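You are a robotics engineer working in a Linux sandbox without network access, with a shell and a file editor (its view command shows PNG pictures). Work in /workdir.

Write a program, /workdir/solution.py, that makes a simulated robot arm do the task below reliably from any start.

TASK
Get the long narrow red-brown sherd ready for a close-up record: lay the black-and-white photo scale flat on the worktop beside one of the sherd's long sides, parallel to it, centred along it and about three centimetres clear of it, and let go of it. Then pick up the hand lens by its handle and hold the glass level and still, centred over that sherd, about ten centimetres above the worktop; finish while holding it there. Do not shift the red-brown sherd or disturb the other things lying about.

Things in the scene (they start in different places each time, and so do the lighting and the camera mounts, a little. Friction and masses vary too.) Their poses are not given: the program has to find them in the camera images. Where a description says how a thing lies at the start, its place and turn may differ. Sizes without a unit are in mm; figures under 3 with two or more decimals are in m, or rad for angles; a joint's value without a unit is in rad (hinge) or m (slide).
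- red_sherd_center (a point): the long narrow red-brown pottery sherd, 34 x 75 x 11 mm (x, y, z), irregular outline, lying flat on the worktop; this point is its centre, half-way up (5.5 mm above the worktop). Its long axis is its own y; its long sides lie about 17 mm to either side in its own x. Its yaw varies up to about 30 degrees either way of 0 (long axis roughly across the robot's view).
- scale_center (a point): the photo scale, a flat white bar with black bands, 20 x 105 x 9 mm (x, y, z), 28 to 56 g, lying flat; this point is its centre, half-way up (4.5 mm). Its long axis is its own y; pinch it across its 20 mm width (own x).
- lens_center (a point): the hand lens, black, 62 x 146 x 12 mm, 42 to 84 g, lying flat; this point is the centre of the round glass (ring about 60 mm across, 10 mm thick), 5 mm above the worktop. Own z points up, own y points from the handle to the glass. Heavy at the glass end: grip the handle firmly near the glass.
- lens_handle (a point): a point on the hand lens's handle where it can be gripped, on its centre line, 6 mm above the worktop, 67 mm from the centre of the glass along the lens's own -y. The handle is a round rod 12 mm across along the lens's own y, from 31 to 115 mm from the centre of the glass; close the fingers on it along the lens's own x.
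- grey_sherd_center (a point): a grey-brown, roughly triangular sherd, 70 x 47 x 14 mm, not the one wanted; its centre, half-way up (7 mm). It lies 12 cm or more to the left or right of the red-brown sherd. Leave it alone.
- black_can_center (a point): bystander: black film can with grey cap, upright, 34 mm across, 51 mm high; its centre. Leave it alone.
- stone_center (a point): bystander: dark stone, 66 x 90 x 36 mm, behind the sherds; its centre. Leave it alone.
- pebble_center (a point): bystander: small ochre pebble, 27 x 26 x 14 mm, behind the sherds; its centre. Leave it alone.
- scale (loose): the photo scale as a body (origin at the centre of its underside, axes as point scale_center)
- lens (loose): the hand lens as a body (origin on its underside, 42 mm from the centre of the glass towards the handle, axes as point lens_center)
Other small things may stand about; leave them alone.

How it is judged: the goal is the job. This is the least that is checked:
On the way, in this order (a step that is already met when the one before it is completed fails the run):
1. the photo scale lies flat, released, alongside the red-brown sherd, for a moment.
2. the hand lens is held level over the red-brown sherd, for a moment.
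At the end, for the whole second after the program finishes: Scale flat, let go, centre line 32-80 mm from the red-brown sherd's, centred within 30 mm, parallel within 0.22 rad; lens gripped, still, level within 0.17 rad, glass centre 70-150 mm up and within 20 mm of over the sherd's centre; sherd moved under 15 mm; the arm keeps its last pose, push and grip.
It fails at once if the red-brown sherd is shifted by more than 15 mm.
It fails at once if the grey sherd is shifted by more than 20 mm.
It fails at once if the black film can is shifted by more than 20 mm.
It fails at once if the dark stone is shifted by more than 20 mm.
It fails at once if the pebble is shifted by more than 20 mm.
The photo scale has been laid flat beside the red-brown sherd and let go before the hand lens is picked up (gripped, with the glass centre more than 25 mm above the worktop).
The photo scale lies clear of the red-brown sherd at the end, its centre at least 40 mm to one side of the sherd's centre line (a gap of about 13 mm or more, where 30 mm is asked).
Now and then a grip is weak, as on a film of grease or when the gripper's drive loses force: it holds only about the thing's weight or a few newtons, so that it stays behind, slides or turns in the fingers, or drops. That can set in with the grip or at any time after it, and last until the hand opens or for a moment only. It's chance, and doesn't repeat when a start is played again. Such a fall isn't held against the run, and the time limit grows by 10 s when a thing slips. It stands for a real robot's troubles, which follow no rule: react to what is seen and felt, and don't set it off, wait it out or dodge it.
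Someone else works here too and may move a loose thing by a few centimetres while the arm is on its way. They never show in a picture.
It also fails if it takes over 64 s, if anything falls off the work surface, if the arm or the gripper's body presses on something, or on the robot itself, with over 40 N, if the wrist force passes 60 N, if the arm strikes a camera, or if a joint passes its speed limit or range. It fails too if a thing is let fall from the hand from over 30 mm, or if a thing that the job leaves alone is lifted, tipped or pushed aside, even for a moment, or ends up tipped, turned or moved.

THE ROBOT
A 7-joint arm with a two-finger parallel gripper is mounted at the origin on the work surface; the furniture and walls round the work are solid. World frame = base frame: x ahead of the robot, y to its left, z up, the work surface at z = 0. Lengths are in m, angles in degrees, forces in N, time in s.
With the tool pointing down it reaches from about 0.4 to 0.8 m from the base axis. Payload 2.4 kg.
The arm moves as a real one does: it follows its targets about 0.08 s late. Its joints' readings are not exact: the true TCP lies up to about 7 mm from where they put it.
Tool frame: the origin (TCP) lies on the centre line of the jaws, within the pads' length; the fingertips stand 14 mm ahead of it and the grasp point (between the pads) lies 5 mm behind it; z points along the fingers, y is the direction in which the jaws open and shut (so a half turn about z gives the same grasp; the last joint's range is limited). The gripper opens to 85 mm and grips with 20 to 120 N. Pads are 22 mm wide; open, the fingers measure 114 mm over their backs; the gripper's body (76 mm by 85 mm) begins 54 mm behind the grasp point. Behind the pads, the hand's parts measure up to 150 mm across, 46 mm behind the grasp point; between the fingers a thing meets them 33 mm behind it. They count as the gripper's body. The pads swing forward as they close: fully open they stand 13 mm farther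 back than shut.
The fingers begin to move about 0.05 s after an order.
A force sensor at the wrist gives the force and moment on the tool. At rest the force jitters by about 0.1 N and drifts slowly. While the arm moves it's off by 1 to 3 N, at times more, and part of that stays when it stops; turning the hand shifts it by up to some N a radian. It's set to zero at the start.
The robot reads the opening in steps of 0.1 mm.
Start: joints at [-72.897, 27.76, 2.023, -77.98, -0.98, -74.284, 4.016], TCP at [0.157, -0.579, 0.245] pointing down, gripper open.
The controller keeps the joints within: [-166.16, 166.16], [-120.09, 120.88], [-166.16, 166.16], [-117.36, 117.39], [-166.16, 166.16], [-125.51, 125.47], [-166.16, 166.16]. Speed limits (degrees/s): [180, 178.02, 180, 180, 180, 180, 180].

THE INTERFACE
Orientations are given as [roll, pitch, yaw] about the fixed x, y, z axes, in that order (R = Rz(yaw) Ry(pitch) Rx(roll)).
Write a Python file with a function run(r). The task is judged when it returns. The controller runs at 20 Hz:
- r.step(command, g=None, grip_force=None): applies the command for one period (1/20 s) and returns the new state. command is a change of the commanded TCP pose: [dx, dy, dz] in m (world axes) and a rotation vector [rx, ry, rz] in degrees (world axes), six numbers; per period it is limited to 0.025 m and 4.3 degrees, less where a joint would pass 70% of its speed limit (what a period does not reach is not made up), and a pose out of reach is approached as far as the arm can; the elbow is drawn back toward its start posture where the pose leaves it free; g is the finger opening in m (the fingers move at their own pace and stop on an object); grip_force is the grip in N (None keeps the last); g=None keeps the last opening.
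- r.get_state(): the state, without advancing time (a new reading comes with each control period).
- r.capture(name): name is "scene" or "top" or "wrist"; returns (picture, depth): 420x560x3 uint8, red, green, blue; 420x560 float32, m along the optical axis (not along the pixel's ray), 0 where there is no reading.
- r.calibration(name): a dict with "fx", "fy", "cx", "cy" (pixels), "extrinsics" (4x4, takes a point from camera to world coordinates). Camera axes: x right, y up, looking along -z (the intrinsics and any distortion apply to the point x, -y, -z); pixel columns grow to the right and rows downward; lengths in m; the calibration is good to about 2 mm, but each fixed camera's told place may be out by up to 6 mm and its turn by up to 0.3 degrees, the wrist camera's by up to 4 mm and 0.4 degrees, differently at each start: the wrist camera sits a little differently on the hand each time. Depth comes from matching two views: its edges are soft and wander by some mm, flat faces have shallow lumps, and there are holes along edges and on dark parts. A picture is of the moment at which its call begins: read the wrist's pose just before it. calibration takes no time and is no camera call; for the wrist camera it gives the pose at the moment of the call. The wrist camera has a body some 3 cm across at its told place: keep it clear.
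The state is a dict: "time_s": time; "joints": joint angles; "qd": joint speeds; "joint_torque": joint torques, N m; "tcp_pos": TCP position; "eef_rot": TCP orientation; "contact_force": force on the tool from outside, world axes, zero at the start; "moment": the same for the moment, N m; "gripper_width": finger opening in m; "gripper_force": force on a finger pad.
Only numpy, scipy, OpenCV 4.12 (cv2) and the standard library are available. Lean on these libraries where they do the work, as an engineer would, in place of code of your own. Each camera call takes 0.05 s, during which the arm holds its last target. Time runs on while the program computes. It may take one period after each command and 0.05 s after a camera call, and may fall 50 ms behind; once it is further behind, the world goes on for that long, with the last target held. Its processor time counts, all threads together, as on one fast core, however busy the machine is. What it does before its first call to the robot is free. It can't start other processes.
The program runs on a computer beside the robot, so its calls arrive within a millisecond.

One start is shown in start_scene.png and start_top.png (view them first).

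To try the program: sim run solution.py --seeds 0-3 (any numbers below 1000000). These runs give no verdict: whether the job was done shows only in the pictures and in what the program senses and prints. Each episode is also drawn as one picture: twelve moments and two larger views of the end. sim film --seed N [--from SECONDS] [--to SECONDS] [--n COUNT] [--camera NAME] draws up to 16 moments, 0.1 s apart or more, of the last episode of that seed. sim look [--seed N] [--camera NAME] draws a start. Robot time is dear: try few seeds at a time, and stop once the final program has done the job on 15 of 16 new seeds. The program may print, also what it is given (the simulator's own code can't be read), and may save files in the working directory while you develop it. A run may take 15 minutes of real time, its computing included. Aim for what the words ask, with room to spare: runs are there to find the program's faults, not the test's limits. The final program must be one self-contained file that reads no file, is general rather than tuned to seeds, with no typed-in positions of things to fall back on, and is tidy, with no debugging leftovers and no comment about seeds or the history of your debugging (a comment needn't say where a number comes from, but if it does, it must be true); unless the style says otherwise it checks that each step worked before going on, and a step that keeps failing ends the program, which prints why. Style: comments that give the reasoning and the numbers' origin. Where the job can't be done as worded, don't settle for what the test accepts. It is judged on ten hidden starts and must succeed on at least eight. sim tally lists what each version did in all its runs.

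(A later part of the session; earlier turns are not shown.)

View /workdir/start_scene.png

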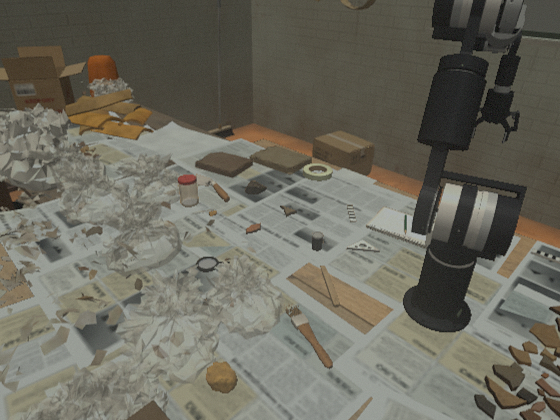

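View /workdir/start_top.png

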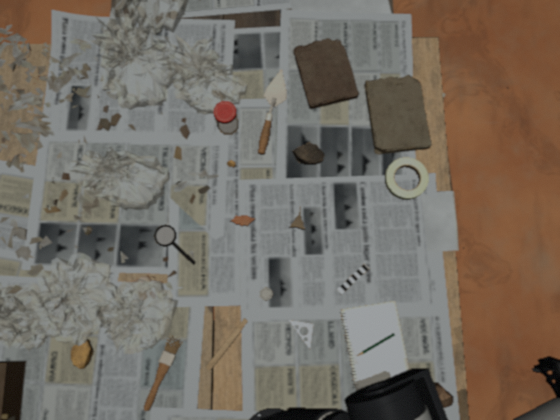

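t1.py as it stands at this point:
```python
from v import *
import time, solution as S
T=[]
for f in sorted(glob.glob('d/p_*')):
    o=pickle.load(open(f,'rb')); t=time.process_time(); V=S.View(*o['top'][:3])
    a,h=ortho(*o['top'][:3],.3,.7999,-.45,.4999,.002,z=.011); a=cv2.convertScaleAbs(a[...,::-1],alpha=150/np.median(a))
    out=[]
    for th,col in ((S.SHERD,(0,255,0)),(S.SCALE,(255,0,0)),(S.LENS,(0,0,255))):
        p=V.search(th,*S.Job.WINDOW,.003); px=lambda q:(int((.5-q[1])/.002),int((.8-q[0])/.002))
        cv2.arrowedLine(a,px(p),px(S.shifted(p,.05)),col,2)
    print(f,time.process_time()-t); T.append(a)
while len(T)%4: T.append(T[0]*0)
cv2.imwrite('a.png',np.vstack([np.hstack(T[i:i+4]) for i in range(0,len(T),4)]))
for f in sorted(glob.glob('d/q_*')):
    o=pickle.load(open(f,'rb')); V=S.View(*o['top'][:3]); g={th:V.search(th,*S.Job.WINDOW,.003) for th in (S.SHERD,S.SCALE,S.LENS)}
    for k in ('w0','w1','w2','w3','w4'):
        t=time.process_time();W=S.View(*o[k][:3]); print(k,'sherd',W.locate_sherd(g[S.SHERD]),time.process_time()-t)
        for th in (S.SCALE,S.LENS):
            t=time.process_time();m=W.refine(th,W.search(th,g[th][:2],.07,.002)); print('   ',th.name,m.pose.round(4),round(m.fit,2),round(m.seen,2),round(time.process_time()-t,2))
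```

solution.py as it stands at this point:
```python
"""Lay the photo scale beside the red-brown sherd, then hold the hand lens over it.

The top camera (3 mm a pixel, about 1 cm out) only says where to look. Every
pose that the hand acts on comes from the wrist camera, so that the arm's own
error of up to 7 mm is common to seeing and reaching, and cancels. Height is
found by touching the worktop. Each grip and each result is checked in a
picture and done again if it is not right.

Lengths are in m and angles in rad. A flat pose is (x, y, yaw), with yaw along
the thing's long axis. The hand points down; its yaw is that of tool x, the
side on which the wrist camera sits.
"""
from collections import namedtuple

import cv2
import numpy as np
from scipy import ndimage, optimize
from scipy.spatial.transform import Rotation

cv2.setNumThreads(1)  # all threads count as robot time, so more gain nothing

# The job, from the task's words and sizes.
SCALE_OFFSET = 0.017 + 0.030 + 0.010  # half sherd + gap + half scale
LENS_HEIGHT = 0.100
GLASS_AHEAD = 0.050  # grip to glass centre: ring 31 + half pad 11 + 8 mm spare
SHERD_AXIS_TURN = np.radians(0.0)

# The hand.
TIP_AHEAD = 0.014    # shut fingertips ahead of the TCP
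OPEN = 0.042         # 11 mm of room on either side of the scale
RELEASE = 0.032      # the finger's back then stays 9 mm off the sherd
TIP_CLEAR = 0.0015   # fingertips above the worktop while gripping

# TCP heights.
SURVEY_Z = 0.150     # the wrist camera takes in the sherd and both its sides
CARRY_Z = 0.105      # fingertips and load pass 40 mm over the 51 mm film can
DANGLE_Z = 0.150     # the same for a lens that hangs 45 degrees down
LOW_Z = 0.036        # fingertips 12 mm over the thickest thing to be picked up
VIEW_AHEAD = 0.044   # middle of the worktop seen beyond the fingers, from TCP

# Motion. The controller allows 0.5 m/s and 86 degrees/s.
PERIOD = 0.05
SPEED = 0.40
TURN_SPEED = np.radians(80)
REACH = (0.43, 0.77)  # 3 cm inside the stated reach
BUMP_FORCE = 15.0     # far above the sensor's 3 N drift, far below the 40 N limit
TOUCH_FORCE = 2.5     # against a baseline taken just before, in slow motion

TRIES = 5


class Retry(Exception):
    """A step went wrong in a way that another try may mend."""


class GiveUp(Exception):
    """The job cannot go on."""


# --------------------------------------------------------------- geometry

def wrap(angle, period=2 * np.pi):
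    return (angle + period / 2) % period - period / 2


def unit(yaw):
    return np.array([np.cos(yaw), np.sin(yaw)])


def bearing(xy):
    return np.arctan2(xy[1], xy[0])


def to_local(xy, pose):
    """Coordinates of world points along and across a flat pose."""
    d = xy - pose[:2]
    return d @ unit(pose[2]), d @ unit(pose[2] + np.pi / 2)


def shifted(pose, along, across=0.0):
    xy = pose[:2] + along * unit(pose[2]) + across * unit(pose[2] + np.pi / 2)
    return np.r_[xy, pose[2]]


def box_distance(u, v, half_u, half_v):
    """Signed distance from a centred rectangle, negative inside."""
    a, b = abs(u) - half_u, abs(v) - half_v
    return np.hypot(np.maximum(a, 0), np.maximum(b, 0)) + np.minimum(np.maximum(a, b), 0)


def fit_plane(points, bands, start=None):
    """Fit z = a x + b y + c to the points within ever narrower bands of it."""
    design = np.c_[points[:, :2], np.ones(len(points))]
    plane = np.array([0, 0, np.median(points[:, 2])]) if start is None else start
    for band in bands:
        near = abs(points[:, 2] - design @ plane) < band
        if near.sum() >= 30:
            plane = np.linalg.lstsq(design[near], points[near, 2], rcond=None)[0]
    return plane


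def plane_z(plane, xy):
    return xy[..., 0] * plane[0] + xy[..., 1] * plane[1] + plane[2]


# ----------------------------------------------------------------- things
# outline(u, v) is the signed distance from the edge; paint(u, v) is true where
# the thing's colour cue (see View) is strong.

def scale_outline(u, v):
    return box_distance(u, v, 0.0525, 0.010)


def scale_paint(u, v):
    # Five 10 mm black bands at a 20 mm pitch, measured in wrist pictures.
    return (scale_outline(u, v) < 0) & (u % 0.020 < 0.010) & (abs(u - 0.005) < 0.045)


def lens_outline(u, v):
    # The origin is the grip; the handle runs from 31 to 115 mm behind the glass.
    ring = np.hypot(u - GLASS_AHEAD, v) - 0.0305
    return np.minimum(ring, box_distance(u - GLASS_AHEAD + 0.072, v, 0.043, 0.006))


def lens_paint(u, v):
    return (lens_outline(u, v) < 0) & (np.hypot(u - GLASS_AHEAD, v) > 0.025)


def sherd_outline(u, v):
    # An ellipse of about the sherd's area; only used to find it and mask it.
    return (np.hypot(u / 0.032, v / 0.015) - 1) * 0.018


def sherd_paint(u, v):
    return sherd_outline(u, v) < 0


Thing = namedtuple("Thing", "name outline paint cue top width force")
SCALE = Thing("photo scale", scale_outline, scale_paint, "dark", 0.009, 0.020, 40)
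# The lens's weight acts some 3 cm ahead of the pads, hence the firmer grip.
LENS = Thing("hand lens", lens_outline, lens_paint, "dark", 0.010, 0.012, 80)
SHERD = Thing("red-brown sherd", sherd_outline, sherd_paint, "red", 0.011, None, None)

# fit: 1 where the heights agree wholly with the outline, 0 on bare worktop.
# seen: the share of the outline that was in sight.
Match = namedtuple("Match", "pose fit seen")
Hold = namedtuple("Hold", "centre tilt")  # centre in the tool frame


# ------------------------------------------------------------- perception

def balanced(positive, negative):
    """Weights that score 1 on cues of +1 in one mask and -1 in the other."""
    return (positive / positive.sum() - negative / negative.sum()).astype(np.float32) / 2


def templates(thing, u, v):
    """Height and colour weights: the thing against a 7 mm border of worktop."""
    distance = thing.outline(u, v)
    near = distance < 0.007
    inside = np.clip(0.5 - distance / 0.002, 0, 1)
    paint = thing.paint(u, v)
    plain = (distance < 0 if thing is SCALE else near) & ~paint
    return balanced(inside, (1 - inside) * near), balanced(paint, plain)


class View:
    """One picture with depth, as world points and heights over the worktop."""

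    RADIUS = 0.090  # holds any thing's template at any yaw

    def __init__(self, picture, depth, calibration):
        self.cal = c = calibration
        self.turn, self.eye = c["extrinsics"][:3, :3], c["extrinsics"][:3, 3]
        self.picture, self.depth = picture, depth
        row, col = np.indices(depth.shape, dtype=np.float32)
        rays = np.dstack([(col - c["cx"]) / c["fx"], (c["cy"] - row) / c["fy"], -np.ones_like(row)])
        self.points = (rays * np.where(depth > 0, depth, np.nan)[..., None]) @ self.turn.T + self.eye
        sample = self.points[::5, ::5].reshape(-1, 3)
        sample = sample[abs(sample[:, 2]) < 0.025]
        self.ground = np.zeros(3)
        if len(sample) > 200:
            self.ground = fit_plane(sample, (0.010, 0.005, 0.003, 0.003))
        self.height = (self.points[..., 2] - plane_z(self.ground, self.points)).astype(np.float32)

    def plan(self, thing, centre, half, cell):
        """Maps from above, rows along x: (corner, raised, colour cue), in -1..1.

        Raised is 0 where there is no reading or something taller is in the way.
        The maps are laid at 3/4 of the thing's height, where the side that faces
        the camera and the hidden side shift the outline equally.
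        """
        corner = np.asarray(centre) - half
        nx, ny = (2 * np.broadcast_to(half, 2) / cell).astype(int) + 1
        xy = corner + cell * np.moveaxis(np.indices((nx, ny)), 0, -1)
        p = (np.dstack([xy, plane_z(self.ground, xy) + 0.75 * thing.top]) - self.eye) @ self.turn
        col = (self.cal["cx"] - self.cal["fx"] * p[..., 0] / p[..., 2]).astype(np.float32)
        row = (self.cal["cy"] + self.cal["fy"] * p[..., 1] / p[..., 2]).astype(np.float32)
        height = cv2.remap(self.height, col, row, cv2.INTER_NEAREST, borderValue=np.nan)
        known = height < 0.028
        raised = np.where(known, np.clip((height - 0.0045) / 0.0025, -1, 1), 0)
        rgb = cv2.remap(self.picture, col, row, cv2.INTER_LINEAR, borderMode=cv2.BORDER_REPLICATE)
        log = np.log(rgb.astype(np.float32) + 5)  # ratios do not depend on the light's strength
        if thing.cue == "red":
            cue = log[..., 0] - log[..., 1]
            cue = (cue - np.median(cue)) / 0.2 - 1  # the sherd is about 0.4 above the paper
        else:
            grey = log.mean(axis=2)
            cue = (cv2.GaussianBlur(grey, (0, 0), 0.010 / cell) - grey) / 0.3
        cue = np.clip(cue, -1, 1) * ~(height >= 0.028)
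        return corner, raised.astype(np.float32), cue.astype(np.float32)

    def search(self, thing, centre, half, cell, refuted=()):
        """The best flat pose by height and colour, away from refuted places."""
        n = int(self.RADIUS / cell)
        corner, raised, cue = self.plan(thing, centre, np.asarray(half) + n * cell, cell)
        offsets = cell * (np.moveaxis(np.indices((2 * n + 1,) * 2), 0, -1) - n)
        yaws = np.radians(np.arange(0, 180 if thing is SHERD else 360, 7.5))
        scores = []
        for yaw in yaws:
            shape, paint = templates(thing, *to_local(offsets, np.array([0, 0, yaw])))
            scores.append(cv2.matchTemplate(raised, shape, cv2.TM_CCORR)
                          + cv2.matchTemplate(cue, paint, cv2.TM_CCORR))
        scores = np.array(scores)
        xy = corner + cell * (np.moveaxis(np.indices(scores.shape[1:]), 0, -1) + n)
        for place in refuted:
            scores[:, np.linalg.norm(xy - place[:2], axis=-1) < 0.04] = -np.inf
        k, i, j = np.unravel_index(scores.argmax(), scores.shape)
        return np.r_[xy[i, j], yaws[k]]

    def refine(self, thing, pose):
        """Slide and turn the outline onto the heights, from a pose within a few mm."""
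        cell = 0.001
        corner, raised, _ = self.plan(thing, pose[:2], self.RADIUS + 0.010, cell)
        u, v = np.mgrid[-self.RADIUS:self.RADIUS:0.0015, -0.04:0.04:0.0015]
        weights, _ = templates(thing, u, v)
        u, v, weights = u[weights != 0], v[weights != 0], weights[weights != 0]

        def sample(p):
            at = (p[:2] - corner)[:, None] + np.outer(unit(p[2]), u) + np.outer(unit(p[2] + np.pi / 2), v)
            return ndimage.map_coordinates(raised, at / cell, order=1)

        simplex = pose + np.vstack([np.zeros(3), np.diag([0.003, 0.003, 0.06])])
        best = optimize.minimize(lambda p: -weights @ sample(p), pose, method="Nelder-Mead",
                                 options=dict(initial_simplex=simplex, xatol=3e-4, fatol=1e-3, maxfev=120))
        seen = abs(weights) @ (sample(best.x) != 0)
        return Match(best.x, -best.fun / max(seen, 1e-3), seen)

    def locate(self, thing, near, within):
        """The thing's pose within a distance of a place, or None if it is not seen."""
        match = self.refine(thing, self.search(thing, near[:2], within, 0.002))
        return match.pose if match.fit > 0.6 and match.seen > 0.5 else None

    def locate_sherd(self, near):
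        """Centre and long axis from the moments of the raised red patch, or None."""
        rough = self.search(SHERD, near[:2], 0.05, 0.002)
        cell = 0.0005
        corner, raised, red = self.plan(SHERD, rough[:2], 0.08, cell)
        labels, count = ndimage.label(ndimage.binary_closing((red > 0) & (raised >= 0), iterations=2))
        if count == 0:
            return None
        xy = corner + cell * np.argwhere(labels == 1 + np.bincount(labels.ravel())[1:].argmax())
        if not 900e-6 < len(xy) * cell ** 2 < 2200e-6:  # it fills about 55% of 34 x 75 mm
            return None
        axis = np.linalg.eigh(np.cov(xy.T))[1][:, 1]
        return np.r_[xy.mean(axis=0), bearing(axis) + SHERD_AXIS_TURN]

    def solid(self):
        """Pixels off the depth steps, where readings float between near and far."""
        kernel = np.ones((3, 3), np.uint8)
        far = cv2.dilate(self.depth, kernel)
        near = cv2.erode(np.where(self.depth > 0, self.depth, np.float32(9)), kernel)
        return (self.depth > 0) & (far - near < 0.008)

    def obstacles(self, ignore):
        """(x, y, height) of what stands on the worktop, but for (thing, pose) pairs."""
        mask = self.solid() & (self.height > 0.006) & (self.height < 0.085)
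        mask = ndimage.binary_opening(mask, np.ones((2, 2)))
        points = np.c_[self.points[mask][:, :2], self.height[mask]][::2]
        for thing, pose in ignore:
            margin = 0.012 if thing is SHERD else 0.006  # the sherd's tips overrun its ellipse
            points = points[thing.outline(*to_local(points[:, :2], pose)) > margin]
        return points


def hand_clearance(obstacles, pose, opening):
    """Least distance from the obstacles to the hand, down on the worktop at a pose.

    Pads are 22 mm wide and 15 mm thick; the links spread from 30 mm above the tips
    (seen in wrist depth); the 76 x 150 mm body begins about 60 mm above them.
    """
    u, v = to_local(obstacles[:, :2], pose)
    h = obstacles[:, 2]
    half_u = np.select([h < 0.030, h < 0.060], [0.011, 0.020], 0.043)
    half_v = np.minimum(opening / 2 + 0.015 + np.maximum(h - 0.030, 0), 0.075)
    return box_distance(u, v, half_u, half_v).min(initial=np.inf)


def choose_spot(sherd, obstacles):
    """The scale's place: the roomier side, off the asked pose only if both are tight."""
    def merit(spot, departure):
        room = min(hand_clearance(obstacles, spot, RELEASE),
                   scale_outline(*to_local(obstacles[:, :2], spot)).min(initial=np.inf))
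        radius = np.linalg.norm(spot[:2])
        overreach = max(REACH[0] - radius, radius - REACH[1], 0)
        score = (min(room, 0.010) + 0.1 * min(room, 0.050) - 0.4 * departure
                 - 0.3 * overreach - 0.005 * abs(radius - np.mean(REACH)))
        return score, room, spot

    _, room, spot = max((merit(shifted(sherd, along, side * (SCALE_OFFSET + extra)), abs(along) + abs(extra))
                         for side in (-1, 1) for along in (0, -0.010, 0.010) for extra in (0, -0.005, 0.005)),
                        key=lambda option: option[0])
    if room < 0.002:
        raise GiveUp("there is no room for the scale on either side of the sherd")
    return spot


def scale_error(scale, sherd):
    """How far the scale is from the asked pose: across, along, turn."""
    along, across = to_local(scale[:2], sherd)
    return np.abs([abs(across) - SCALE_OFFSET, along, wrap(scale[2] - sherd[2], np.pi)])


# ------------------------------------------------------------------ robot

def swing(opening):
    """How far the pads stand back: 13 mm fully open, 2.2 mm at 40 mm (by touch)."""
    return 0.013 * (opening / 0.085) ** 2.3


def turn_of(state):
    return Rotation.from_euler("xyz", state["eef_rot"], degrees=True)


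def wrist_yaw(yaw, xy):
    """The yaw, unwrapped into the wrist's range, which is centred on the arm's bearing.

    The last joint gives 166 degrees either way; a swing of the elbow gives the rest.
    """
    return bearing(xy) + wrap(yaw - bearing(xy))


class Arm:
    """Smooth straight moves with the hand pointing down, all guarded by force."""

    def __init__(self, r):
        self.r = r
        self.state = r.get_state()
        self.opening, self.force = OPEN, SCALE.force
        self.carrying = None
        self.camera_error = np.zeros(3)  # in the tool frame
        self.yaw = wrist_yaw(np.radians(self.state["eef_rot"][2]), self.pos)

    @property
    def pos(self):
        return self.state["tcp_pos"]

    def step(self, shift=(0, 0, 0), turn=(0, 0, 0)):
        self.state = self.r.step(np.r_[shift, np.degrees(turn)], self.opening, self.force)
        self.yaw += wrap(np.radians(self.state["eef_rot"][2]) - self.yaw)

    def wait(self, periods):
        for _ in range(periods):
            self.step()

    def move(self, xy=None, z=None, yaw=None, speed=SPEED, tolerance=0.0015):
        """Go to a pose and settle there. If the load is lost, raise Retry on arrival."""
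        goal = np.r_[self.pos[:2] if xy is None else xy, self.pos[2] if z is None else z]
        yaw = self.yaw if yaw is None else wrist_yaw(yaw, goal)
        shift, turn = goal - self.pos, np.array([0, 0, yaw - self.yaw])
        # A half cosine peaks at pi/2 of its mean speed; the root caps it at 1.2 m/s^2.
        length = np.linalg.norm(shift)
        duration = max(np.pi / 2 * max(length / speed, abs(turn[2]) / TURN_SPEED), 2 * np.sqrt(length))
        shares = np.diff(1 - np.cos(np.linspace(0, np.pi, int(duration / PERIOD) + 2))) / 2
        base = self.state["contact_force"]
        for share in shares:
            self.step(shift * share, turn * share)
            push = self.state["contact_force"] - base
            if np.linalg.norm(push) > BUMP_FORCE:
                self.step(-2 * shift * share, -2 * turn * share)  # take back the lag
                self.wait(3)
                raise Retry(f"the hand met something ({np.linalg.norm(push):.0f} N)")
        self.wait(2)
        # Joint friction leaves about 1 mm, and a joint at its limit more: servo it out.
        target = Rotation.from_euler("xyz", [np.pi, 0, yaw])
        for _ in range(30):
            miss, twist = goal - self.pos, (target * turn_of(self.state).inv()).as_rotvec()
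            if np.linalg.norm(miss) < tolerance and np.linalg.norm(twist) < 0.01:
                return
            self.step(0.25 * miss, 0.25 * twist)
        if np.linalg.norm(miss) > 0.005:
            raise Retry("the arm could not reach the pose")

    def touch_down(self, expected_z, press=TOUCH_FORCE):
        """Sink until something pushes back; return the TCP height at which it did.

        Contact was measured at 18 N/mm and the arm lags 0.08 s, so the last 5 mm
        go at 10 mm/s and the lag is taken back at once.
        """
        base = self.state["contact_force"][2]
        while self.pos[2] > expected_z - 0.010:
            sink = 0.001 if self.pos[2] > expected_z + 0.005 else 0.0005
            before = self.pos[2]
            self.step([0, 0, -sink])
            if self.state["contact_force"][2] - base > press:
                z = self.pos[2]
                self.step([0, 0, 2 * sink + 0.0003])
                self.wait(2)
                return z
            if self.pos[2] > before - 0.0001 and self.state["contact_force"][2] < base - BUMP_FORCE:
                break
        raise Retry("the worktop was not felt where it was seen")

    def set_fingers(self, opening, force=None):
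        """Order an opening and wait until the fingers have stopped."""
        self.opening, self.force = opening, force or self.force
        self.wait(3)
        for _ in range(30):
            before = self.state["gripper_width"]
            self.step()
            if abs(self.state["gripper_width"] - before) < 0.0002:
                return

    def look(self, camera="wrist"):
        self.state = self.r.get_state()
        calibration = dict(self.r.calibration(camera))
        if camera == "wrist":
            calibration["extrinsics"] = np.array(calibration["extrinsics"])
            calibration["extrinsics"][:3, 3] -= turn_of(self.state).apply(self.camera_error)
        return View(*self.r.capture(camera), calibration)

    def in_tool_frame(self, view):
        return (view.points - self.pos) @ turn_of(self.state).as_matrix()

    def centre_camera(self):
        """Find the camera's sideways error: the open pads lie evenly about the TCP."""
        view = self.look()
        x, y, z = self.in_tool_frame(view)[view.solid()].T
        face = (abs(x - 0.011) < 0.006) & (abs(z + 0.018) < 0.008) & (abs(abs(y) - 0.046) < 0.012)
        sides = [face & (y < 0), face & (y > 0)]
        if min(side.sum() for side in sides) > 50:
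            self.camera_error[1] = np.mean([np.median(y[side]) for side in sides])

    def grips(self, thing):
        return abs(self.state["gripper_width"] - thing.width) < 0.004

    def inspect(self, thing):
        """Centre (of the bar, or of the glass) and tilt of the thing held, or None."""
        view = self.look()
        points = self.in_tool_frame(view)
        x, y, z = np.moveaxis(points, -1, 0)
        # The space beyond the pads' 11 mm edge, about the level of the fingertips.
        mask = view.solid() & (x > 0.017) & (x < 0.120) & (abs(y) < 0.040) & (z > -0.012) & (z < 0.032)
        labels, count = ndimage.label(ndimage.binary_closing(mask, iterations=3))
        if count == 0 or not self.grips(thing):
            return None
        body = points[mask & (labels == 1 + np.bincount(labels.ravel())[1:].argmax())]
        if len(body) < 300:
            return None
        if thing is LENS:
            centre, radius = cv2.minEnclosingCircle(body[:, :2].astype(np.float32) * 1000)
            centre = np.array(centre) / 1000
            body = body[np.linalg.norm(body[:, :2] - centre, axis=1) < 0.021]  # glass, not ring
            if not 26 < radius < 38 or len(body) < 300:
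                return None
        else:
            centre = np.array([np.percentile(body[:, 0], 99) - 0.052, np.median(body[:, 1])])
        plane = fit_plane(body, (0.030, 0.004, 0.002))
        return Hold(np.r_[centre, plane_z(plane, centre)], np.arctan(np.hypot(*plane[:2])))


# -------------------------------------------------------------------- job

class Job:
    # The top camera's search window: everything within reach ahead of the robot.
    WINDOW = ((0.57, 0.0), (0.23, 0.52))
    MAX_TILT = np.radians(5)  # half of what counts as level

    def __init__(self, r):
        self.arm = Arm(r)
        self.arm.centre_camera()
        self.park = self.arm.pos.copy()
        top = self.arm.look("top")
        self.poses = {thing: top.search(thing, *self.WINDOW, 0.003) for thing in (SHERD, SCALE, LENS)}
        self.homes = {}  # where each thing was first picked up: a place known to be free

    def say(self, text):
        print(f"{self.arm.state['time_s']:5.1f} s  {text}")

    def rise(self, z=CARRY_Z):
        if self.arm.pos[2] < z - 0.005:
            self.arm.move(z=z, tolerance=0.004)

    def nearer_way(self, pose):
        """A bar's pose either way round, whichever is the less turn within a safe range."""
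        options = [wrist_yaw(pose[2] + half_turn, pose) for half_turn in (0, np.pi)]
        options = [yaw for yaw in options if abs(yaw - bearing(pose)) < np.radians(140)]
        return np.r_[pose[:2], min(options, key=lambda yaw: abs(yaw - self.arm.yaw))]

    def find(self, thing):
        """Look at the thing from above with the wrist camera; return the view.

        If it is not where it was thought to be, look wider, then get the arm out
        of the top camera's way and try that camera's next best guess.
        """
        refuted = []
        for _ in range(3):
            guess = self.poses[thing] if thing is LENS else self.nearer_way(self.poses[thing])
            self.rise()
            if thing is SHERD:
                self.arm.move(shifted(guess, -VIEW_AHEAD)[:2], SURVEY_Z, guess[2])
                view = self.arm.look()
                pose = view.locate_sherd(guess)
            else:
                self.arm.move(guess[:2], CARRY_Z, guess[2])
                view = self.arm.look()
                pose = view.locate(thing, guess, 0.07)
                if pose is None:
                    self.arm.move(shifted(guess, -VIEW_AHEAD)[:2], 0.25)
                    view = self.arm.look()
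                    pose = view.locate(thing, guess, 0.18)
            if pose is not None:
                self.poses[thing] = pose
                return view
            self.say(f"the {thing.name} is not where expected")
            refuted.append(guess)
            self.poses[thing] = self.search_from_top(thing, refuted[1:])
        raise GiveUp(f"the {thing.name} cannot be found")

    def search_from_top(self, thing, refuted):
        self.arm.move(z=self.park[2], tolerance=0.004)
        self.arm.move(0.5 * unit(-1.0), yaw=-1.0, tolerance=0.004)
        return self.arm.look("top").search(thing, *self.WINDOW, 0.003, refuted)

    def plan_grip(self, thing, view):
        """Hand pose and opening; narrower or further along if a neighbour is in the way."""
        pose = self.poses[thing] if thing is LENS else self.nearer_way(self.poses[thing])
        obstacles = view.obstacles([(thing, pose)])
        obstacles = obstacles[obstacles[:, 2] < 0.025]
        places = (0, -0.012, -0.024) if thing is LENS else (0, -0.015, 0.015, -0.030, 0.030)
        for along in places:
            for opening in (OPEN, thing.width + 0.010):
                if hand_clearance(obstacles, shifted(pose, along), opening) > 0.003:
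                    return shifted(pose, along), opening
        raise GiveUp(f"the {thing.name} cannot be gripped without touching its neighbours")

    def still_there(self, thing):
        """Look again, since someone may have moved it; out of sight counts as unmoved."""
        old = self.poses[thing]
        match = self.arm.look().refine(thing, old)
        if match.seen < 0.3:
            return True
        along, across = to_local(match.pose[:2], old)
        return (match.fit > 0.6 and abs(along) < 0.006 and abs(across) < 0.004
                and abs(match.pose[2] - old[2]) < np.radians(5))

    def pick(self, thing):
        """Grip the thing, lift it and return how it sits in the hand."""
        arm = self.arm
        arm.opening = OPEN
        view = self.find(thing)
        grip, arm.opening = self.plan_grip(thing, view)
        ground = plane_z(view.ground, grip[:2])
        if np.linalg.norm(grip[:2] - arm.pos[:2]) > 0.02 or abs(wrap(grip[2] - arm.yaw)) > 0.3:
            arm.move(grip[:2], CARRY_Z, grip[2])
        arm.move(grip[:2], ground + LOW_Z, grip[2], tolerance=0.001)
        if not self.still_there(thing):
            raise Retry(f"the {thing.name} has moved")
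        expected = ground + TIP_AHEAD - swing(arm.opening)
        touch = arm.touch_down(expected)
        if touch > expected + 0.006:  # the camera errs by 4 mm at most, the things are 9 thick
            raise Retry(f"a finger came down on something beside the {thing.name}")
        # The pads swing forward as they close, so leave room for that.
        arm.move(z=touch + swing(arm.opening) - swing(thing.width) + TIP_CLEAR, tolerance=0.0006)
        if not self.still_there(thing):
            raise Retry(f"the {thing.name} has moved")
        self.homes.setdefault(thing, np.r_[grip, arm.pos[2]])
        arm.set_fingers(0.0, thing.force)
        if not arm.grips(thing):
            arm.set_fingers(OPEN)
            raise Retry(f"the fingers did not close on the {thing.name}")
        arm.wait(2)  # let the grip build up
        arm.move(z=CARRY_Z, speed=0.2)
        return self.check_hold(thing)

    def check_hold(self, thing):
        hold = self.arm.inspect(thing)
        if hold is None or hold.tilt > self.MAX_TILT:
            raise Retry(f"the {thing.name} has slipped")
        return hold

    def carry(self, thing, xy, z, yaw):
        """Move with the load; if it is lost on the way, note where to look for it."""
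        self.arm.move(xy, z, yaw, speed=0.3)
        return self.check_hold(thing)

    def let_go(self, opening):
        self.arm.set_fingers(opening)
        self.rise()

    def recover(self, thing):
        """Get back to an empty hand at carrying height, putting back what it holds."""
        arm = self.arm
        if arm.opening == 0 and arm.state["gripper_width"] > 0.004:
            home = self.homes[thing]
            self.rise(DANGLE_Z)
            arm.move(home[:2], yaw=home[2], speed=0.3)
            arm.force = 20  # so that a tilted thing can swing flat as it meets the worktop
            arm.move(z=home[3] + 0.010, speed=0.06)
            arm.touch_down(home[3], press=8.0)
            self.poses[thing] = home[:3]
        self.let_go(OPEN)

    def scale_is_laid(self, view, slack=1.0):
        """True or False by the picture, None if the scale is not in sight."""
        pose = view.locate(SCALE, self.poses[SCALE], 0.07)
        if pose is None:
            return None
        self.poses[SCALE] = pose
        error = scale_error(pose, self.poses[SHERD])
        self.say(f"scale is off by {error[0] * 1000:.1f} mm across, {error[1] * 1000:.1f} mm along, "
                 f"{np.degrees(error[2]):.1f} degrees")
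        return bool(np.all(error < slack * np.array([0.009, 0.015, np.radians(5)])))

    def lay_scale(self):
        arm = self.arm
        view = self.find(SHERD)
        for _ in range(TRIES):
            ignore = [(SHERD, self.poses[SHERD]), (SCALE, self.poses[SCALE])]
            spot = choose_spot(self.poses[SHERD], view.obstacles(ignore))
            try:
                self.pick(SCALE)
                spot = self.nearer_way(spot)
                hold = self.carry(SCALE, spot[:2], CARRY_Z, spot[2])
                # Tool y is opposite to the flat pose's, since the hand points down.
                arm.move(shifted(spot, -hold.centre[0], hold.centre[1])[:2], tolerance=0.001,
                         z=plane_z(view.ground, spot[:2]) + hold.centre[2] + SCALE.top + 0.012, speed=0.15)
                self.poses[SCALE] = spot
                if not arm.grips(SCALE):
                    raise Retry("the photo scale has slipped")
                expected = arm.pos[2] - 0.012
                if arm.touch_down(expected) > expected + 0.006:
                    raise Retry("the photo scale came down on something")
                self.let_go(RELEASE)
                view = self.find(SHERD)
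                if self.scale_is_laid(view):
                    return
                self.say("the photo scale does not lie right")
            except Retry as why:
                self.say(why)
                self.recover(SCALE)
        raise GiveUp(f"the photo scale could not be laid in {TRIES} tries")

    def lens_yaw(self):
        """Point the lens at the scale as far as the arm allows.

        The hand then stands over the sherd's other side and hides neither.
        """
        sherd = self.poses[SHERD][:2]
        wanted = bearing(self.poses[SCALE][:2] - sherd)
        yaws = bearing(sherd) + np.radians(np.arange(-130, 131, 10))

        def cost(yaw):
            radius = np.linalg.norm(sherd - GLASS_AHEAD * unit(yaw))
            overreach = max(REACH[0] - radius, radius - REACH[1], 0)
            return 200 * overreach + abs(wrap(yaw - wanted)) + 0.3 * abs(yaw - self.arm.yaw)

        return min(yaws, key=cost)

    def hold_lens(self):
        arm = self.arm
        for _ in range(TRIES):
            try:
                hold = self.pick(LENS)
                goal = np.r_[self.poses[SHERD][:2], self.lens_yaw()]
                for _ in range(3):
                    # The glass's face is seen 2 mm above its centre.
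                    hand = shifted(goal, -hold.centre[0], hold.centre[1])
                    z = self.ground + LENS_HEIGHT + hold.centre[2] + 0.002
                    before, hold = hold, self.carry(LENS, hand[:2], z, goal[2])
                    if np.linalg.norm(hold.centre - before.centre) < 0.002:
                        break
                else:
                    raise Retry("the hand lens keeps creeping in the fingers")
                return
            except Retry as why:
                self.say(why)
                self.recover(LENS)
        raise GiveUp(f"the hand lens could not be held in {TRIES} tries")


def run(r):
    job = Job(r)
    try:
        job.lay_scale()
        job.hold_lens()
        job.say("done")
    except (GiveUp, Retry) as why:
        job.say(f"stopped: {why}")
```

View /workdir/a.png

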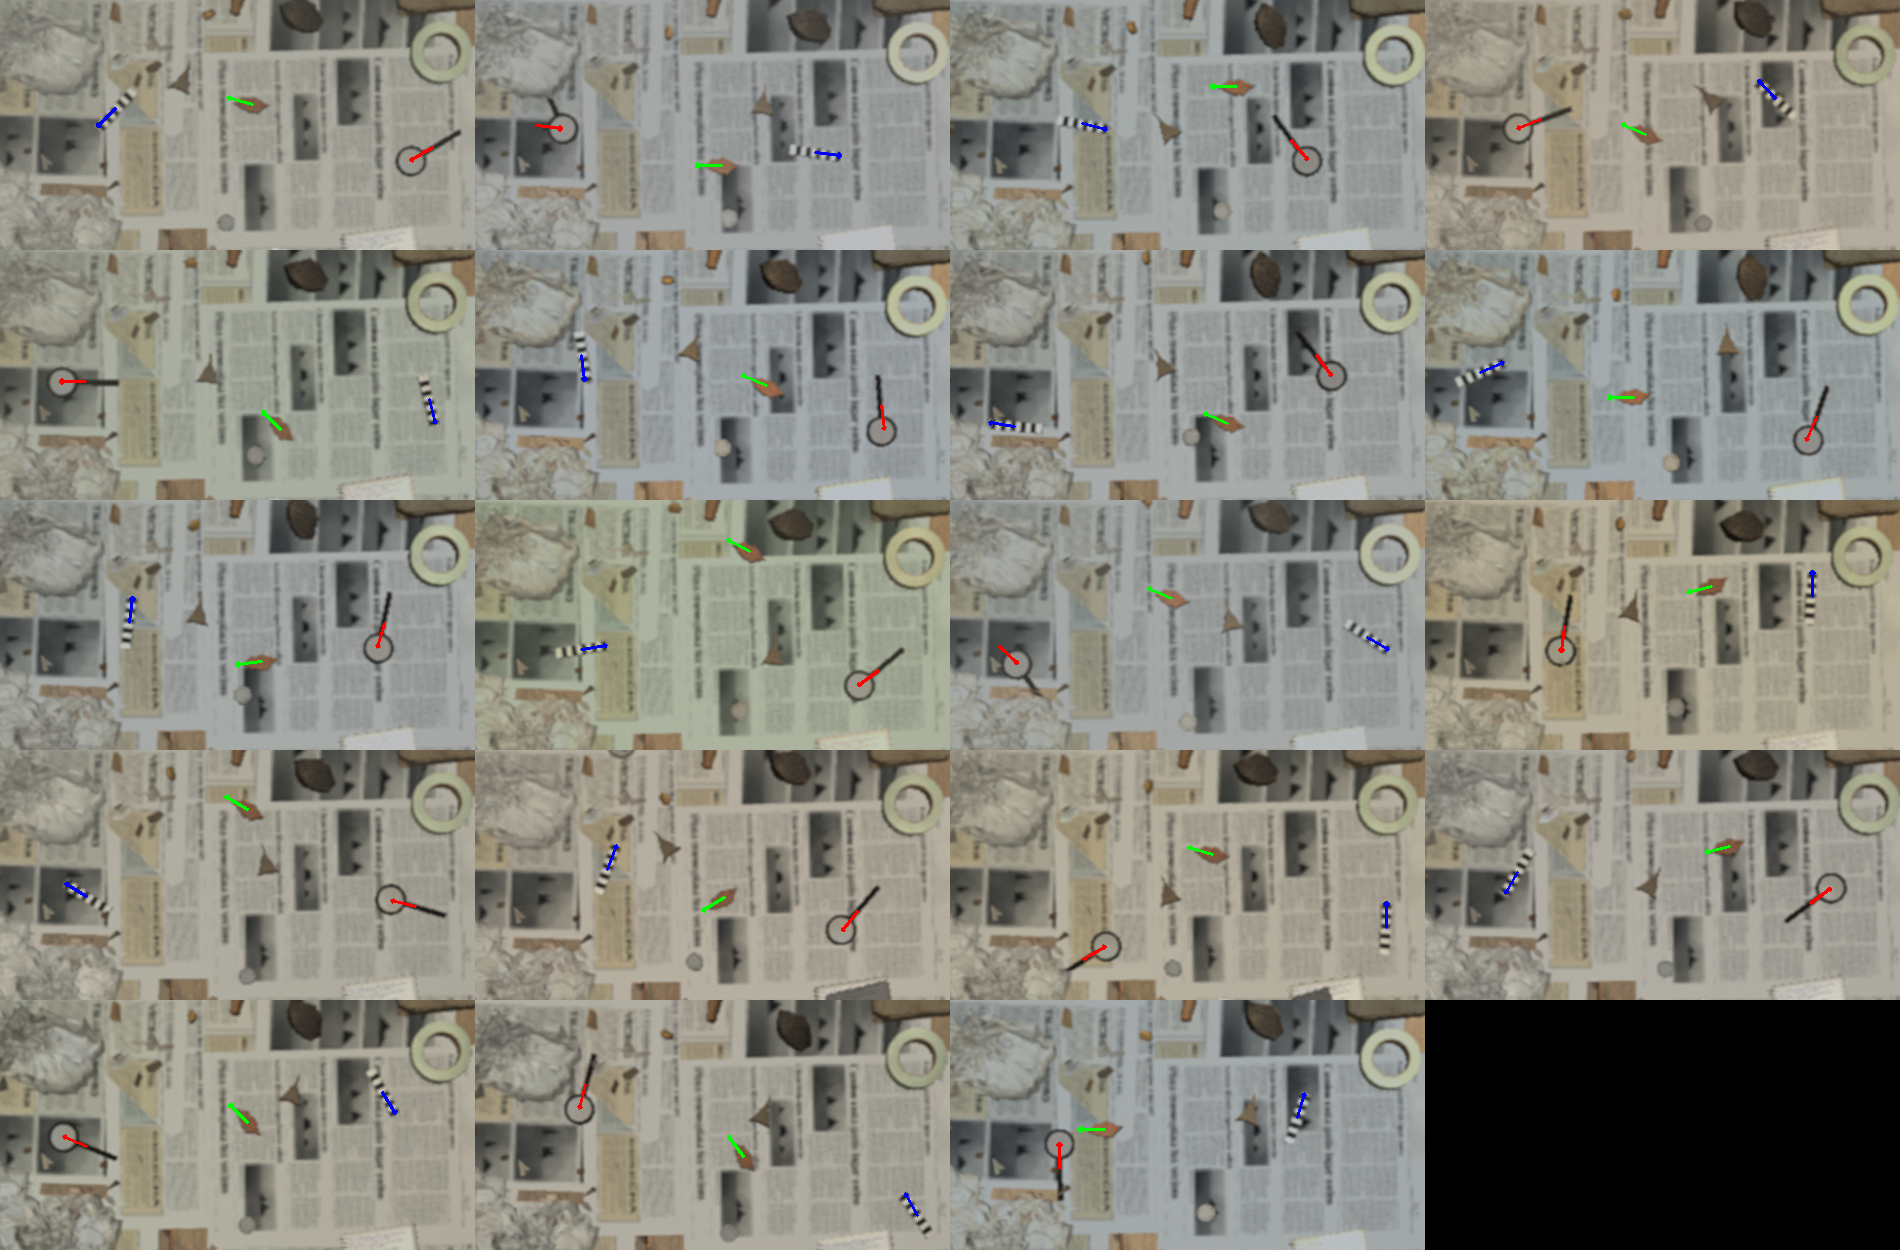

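```bash
cd /workdir; cat > ed.py <<'E'
s=open('solution.py').read()
def rep(a,b):
    global s
    assert s.count(a)==1,(s.count(a),a); s=s.replace(a,b)
def between(a,b,new):
    global s
    i=s.index(a); j=s.index(b,i) if b else len(s); s=s[:i]+new+s[j:]
E
cat > e1.py <<'E'
exec(open('ed.py').read())
between('def balanced(','class View','''def templates(thing, u, v):
    """Weights for the thing's inside, for a 7 mm border round it, and for its colour."""
    distance = thing.outline(u, v)
    near = distance < 0.007
    inside = np.clip(0.5 - distance / 0.002, 0, 1)
    border = (1 - inside) * near
    paint = thing.paint(u, v)
    plain = (distance < 0 if thing is SCALE else near) & ~paint
    weights = inside / inside.sum(), border / border.sum(), paint / paint.sum() - plain / plain.sum()
    return [w.astype(np.float32) for w in weights]


''')
rep("(height - 0.0045) / 0.0025","(height - 0.004) / 0.002")
rep('''        """The best flat pose by height and colour, away from refuted places."""''','''        """The best flat pose by height and colour, away from refuted places.

        A raised border counts against a pose but a bare one earns nothing, so that
        a part hidden under overhanging paper costs less than a part that is missing.
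        """''')
between("            shape, paint = templates","        scores = np.array",'''            inside, border, paint = templates(thing, *to_local(offsets, np.array([0, 0, yaw])))
            scores.append(cv2.matchTemplate(raised, inside, cv2.TM_CCORR)
                          - cv2.matchTemplate(np.maximum(raised, 0), border, cv2.TM_CCORR)
                          + cv2.matchTemplate(cue, paint, cv2.TM_CCORR))
''')
between("        weights, _ = templates","    def locate(",'''        inside, border, _ = templates(thing, u, v)
        u, v, inside, border = (a[inside + border > 0] for a in (u, v, inside, border))

        def sample(p):
            at = (p[:2] - corner)[:, None] + np.outer(unit(p[2]), u) + np.outer(unit(p[2] + np.pi / 2), v)
            return ndimage.map_coordinates(raised, at / cell, order=1)

        def misfit(p):
            values = sample(p)
            return border @ np.maximum(values, 0) - inside @ values

        simplex = pose + np.vstack([np.zeros(3), np.diag([0.003, 0.003, 0.06])])
        best = optimize.minimize(misfit, pose, method="Nelder-Mead",
                                 options=dict(initial_simplex=simplex, xatol=3e-4, fatol=1e-3, maxfev=120))
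        seen = inside @ (sample(best.x) != 0)
        return Match(best.x, -best.fun / max(seen, 1e-3), seen)

''')
rep("wholly with the outline, 0 on bare","wholly with the outline, -1 on bare")
rep("return match.pose if match.fit > 0.6 and match.seen > 0.5 else None","return match.pose if match.fit > MIN_FIT and match.seen > 0.5 else None")
rep("(match.fit > 0.6 and","(match.fit > MIN_FIT and")
rep('''Hold = namedtuple''','''MIN_FIT = 0.55  # true matches measured about 0.9
Hold = namedtuple''')
rep("            before = self.pos[2]\n","")
between("            if self.pos[2] > before - 0.0001",'        raise Retry("the worktop was',"")
rep('''        while self.pos[2] > expected_z - 0.010:
''','''        for _ in range(100):
            if self.pos[2] < expected_z - 0.010:
                break
''')
rep("        self.carrying = None\n","        self.last_held_at = None\n")
rep('''[2]) - self.yaw)

    def wait''','''[2]) - self.yaw)
        if self.holds_something():
            self.last_held_at = np.r_[self.pos[:2], self.yaw]

    def holds_something(self):
        return self.opening == 0 and self.state["gripper_width"] > 0.004

    def wait''')
rep(" If the load is lost, raise Retry on arrival.","")
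rep("Move with the load; if it is lost on the way, note where to look for it.","Move with the load and return how it then sits in the hand.")
rep('''        if arm.opening == 0 and arm.state["gripper_width"] > 0.004:''','''        if arm.holds_something():''')
rep('''            self.poses[thing] = home[:3]
''','''        if arm.opening == 0:  # put down or dropped: either way, look where it left the hand
            self.poses[thing] = arm.last_held_at
''')
rep('''                self.poses[thing] = pose
                return view''','''                self.poses[thing] = pose
                if thing is SHERD:
                    self.ground = plane_z(view.ground, pose[:2])
                return view''')
rep('''        self.homes = {} ''','''        self.ground = 0.0  # the worktop's height at the sherd, as the arm reckons it
        self.homes = {} ''')
rep('''            arm.move(grip[:2], CARRY_Z, grip[2])
''','''            view = self.find(thing)  # from squarely above, this time
            grip, arm.opening = self.plan_grip(thing, view)
''')
rep('''        ground = plane_z(view.ground, grip[:2])
        if np''','''        if np''')
rep('''        arm.move(grip[:2], ground + LOW_Z''','''        ground = plane_z(view.ground, grip[:2])
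        arm.move(grip[:2], ground + LOW_Z''')
rep("z=plane_z(view.ground, spot[:2]) + hold","z=self.ground + hold")
rep('''                self.poses[SCALE] = spot
''','')
rep('''                self.let_go(RELEASE)
''','''                self.poses[SCALE] = spot
                self.let_go(RELEASE)
''')
rep('''                    raise Retry("the hand lens keeps creeping in the fingers")
                return
''','''                    raise Retry("the hand lens keeps creeping in the fingers")
                # Someone, or a dropped lens, may have moved the scale since it was laid.
                if self.scale_is_laid(arm.look(), slack=1.6) is False:
                    self.recover(LENS)
                    self.lay_scale()
                    continue
                self.check_hold(LENS)
                return
''')
open('solution.py','w').write(s)
E
python3 e1.py; python3 t1.py | grep -v -e " 0.0 0.1" -e pkl
cat > devtail.py <<'E'

import pickle, sys
_run=run
class _R:
    def __init__(s,r): s.r=r; s.caps=[]; s.log=[]
    def step(s,*a): st=s.r.step(*a); s.log.append((st,a[1:])); return st
    def get_state(s): return s.r.get_state()
    def calibration(s,n): return s.r.calibration(n)
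    def capture(s,n):
        st=s.r.get_state(); c=s.r.calibration(n); im,d=s.r.capture(n); s.caps.append((n,im,d,c,st)); return im,d
def _wrap(cls,name,fmt):
    f=getattr(cls,name)
    def g(self,*a,**k):
        o=f(self,*a,**k); print('      ',name,fmt(self,a,o)); return o
    setattr(cls,name,g)
_wrap(View,'refine',lambda s,a,o:(a[0].name,o.pose.round(4).tolist(),round(float(o.fit),2),round(float(o.seen),2)))
_wrap(View,'locate_sherd',lambda s,a,o:o)
_wrap(Arm,'inspect',lambda s,a,o:(round(s.state['time_s'],1),s.state['gripper_width'],round(s.state['gripper_force']),o and ((o.centre*1000).round(1).tolist(),round(float(np.degrees(o.tilt)),1))))
_wrap(Arm,'touch_down',lambda s,a,o:(round(s.state['time_s'],1),'vs expected %.1f'%((o-a[0])*1000),s.state['joints'].round().tolist()))
_wrap(Arm,'centre_camera',lambda s,a,o:s.camera_error)
def run(r):
    R=_R(r)
    try: _run(R)
    finally:
        R.capture('top'); R.capture('scene')
        k=int(R.caps[1][1].sum())%100000; print('log',k); pickle.dump((R.caps,R.log),open('d/run_%d.pkl'%k,'wb'))
E
cat solution.py devtail.py > dev.py; sim run dev.py --seeds 0-1
```

View /workdir/a.png

```text
w0 sherd [ 0.63086933 -0.07071706  2.01192762] 0.07468542899999964
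    photo scale [ 0.6099 -0.2697  6.2059] 0.89 1.0 0.16
w1 sherd [ 0.63074878 -0.07058967  2.0045756 ] 0.0741462679999998
    hand lens [0.547  0.223  2.9609] 0.76 0.99 0.16
w2 sherd None 0.07240672799999981
    hand lens [0.547  0.2232 2.97  ] 0.79 1.0 0.17
w3 sherd None 0.07218095799999968
    hand lens [0.5457 0.2185 2.9697] 0.8 1.0 0.16
w4 sherd None 0.07221329699999934
    hand lens [0.5501 0.2169 2.9726] 0.79 0.98 0.17
w0 sherd None 0.07439751899999969
    hand lens [ 0.4857 -0.3245  1.3014] 0.76 0.98 0.16
w1 sherd [0.67349558 0.0119082  1.02075993] 0.07503402899999934
w2 sherd None 0.07228517799999956
    photo scale [0.4948 0.3301 1.0113] 0.9 0.99 0.15
w3 sherd None 0.07276335799999956
    photo scale [0.4974 0.3285 1.0135] 0.89 1.0 0.16
w4 sherd [0.67759033 0.01163711 1.04134027] 0.07198453799999882
    photo scale [0.4992 0.3308 1.0111] 0.89 1.0 0.15
seed 0: ran (27.92 s, 0.82 s of it while the program computed)
  peaks (forces smoothed over 0.04 s; joint_speed as a share of its limit): {'wrist_N': 11.15, 'joint_speed': 0.36}
  printed:
           centre_camera [0.        0.0008842 0.       ]
           locate_sherd [0.67832061 0.01310677 1.03650971]
           refine ('photo scale', [0.4964, 0.3284, 1.0127], 0.88, 1.0)
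           refine ('photo scale', [0.4969, 0.328, 1.0123], 0.89, 0.99)
           touch_down (10.2, 'vs expected -0.5', [31.0, 41.0, 9.0, -93.0, -8.0, -46.0, -15.0])
           refine ('photo scale', [0.4972, 0.3284, 1.0096], 0.9, 1.0)
           inspect (11.8, 0.018407999999999997, 41, ([-0.7, 0.1, 8.2], 1.0))
           inspect (13.7, 0.018407999999999997, 41, ([-0.7, 0.1, 8.2], 0.8))
           touch_down (15.8, 'vs expected -1.2', [6.0, 46.0, 3.0, -83.0, -2.0, -51.0, -50.0])
           locate_sherd [0.67508799 0.01047957 1.02992946]
           refine ('photo scale', [0.6342, 0.052, 1.0363], 0.9, 1.0)
     17.6 s  scale is off by 0.6 mm across, 14.5 mm along, 0.4 degrees
           refine ('hand lens', [0.4875, -0.3264, 1.2968], 0.75, 0.98)
           refine ('hand lens', [0.4877, -0.3269, 1.2923], 0.75, 0.99)
           touch_down (22.3, 'vs expected -0.5', [-31.0, 42.0, 0.0, -92.0, -0.0, -46.0, -104.0])
           refine ('hand lens', [0.4879, -0.3269, 1.2925], 0.74, 0.96)
           inspect (24.0, 0.008216, 78, ([48.9, 0.2, 10.0], 0.8))
           inspect (26.2, 0.008216, 78, ([49.1, 0.5, 10.1], 1.1))
           refine ('photo scale', [0.6373, 0.0518, 1.0419], 0.9, 1.0)
     26.3 s  scale is off by 3.4 mm across, 16.0 mm along, 0.7 degrees
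           inspect (26.5, 0.008216, 78, ([49.1, 0.5, 10.1], 1.0))
     26.5 s  done
    log 54496
seed 1: ran (27.52 s, 0.72 s of it while the program computed)
  peaks (forces smoothed over 0.04 s; joint_speed as a share of its limit): {'wrist_N': 9.97, 'joint_speed': 0.54}
  printed:
           centre_camera [ 0.         -0.00324986  0.        ]
           locate_sherd [ 0.63193761 -0.07222542  2.01000922]
           refine ('photo scale', [0.61, -0.2738, 6.2105], 0.89, 1.0)
           refine ('photo scale', [0.6099, -0.2745, 6.2071], 0.9, 1.0)
           touch_down (7.3, 'vs expected 0.4', [-27.0, 49.0, 9.0, -78.0, -8.0, -54.0, -12.0])
           refine ('photo scale', [0.6103, -0.2744, 6.2054], 0.89, 0.99)
           inspect (8.9, 0.018407999999999997, 41, ([-0.9, 0.5, 8.7], 0.9))
           inspect (10.4, 0.018407999999999997, 41, ([-0.9, 0.6, 8.6], 0.6))
           touch_down (12.4, 'vs expected -0.9', [-4.0, 42.0, -3.0, -91.0, 3.0, -47.0, 57.0])
           locate_sherd [ 0.63192232 -0.07209808  2.01179458]
           refine ('photo scale', [0.5805, -0.0959, 5.1478], 0.9, 1.0)
     14.2 s  scale is off by 0.3 mm across, 0.4 mm along, 0.3 degrees
           refine ('hand lens', [0.5516, 0.2198, 2.966], 0.79, 0.99)
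           refine ('hand lens', [0.5516, 0.2197, 2.9653], 0.78, 0.99)
           touch_down (22.0, 'vs expected 0.3', [19.0, 41.0, 8.0, -93.0, -8.0, -46.0, -139.0])
           refine ('hand lens', [0.5517, 0.2197, 2.9631], 0.79, 0.96)
           inspect (23.7, 0.008216, 78, ([49.6, 0.5, 10.7], 1.0))
           inspect (25.9, 0.008216, 78, ([49.4, 1.4, 10.7], 1.1))
           refine ('photo scale', [0.5831, -0.099, 5.1511], 0.89, 1.0)
     25.9 s  scale is off by 1.4 mm across, 3.4 mm along, 0.1 degrees
           inspect (26.1, 0.008216, 78, ([49.5, 0.9, 10.7], 1.0))
     26.1 s  done
    log 53677
seed 0 drawn, picture: /workdir/pics/film_25_0.png
seed 1 drawn, picture: /workdir/pics/film_25_1.png
2 run
```

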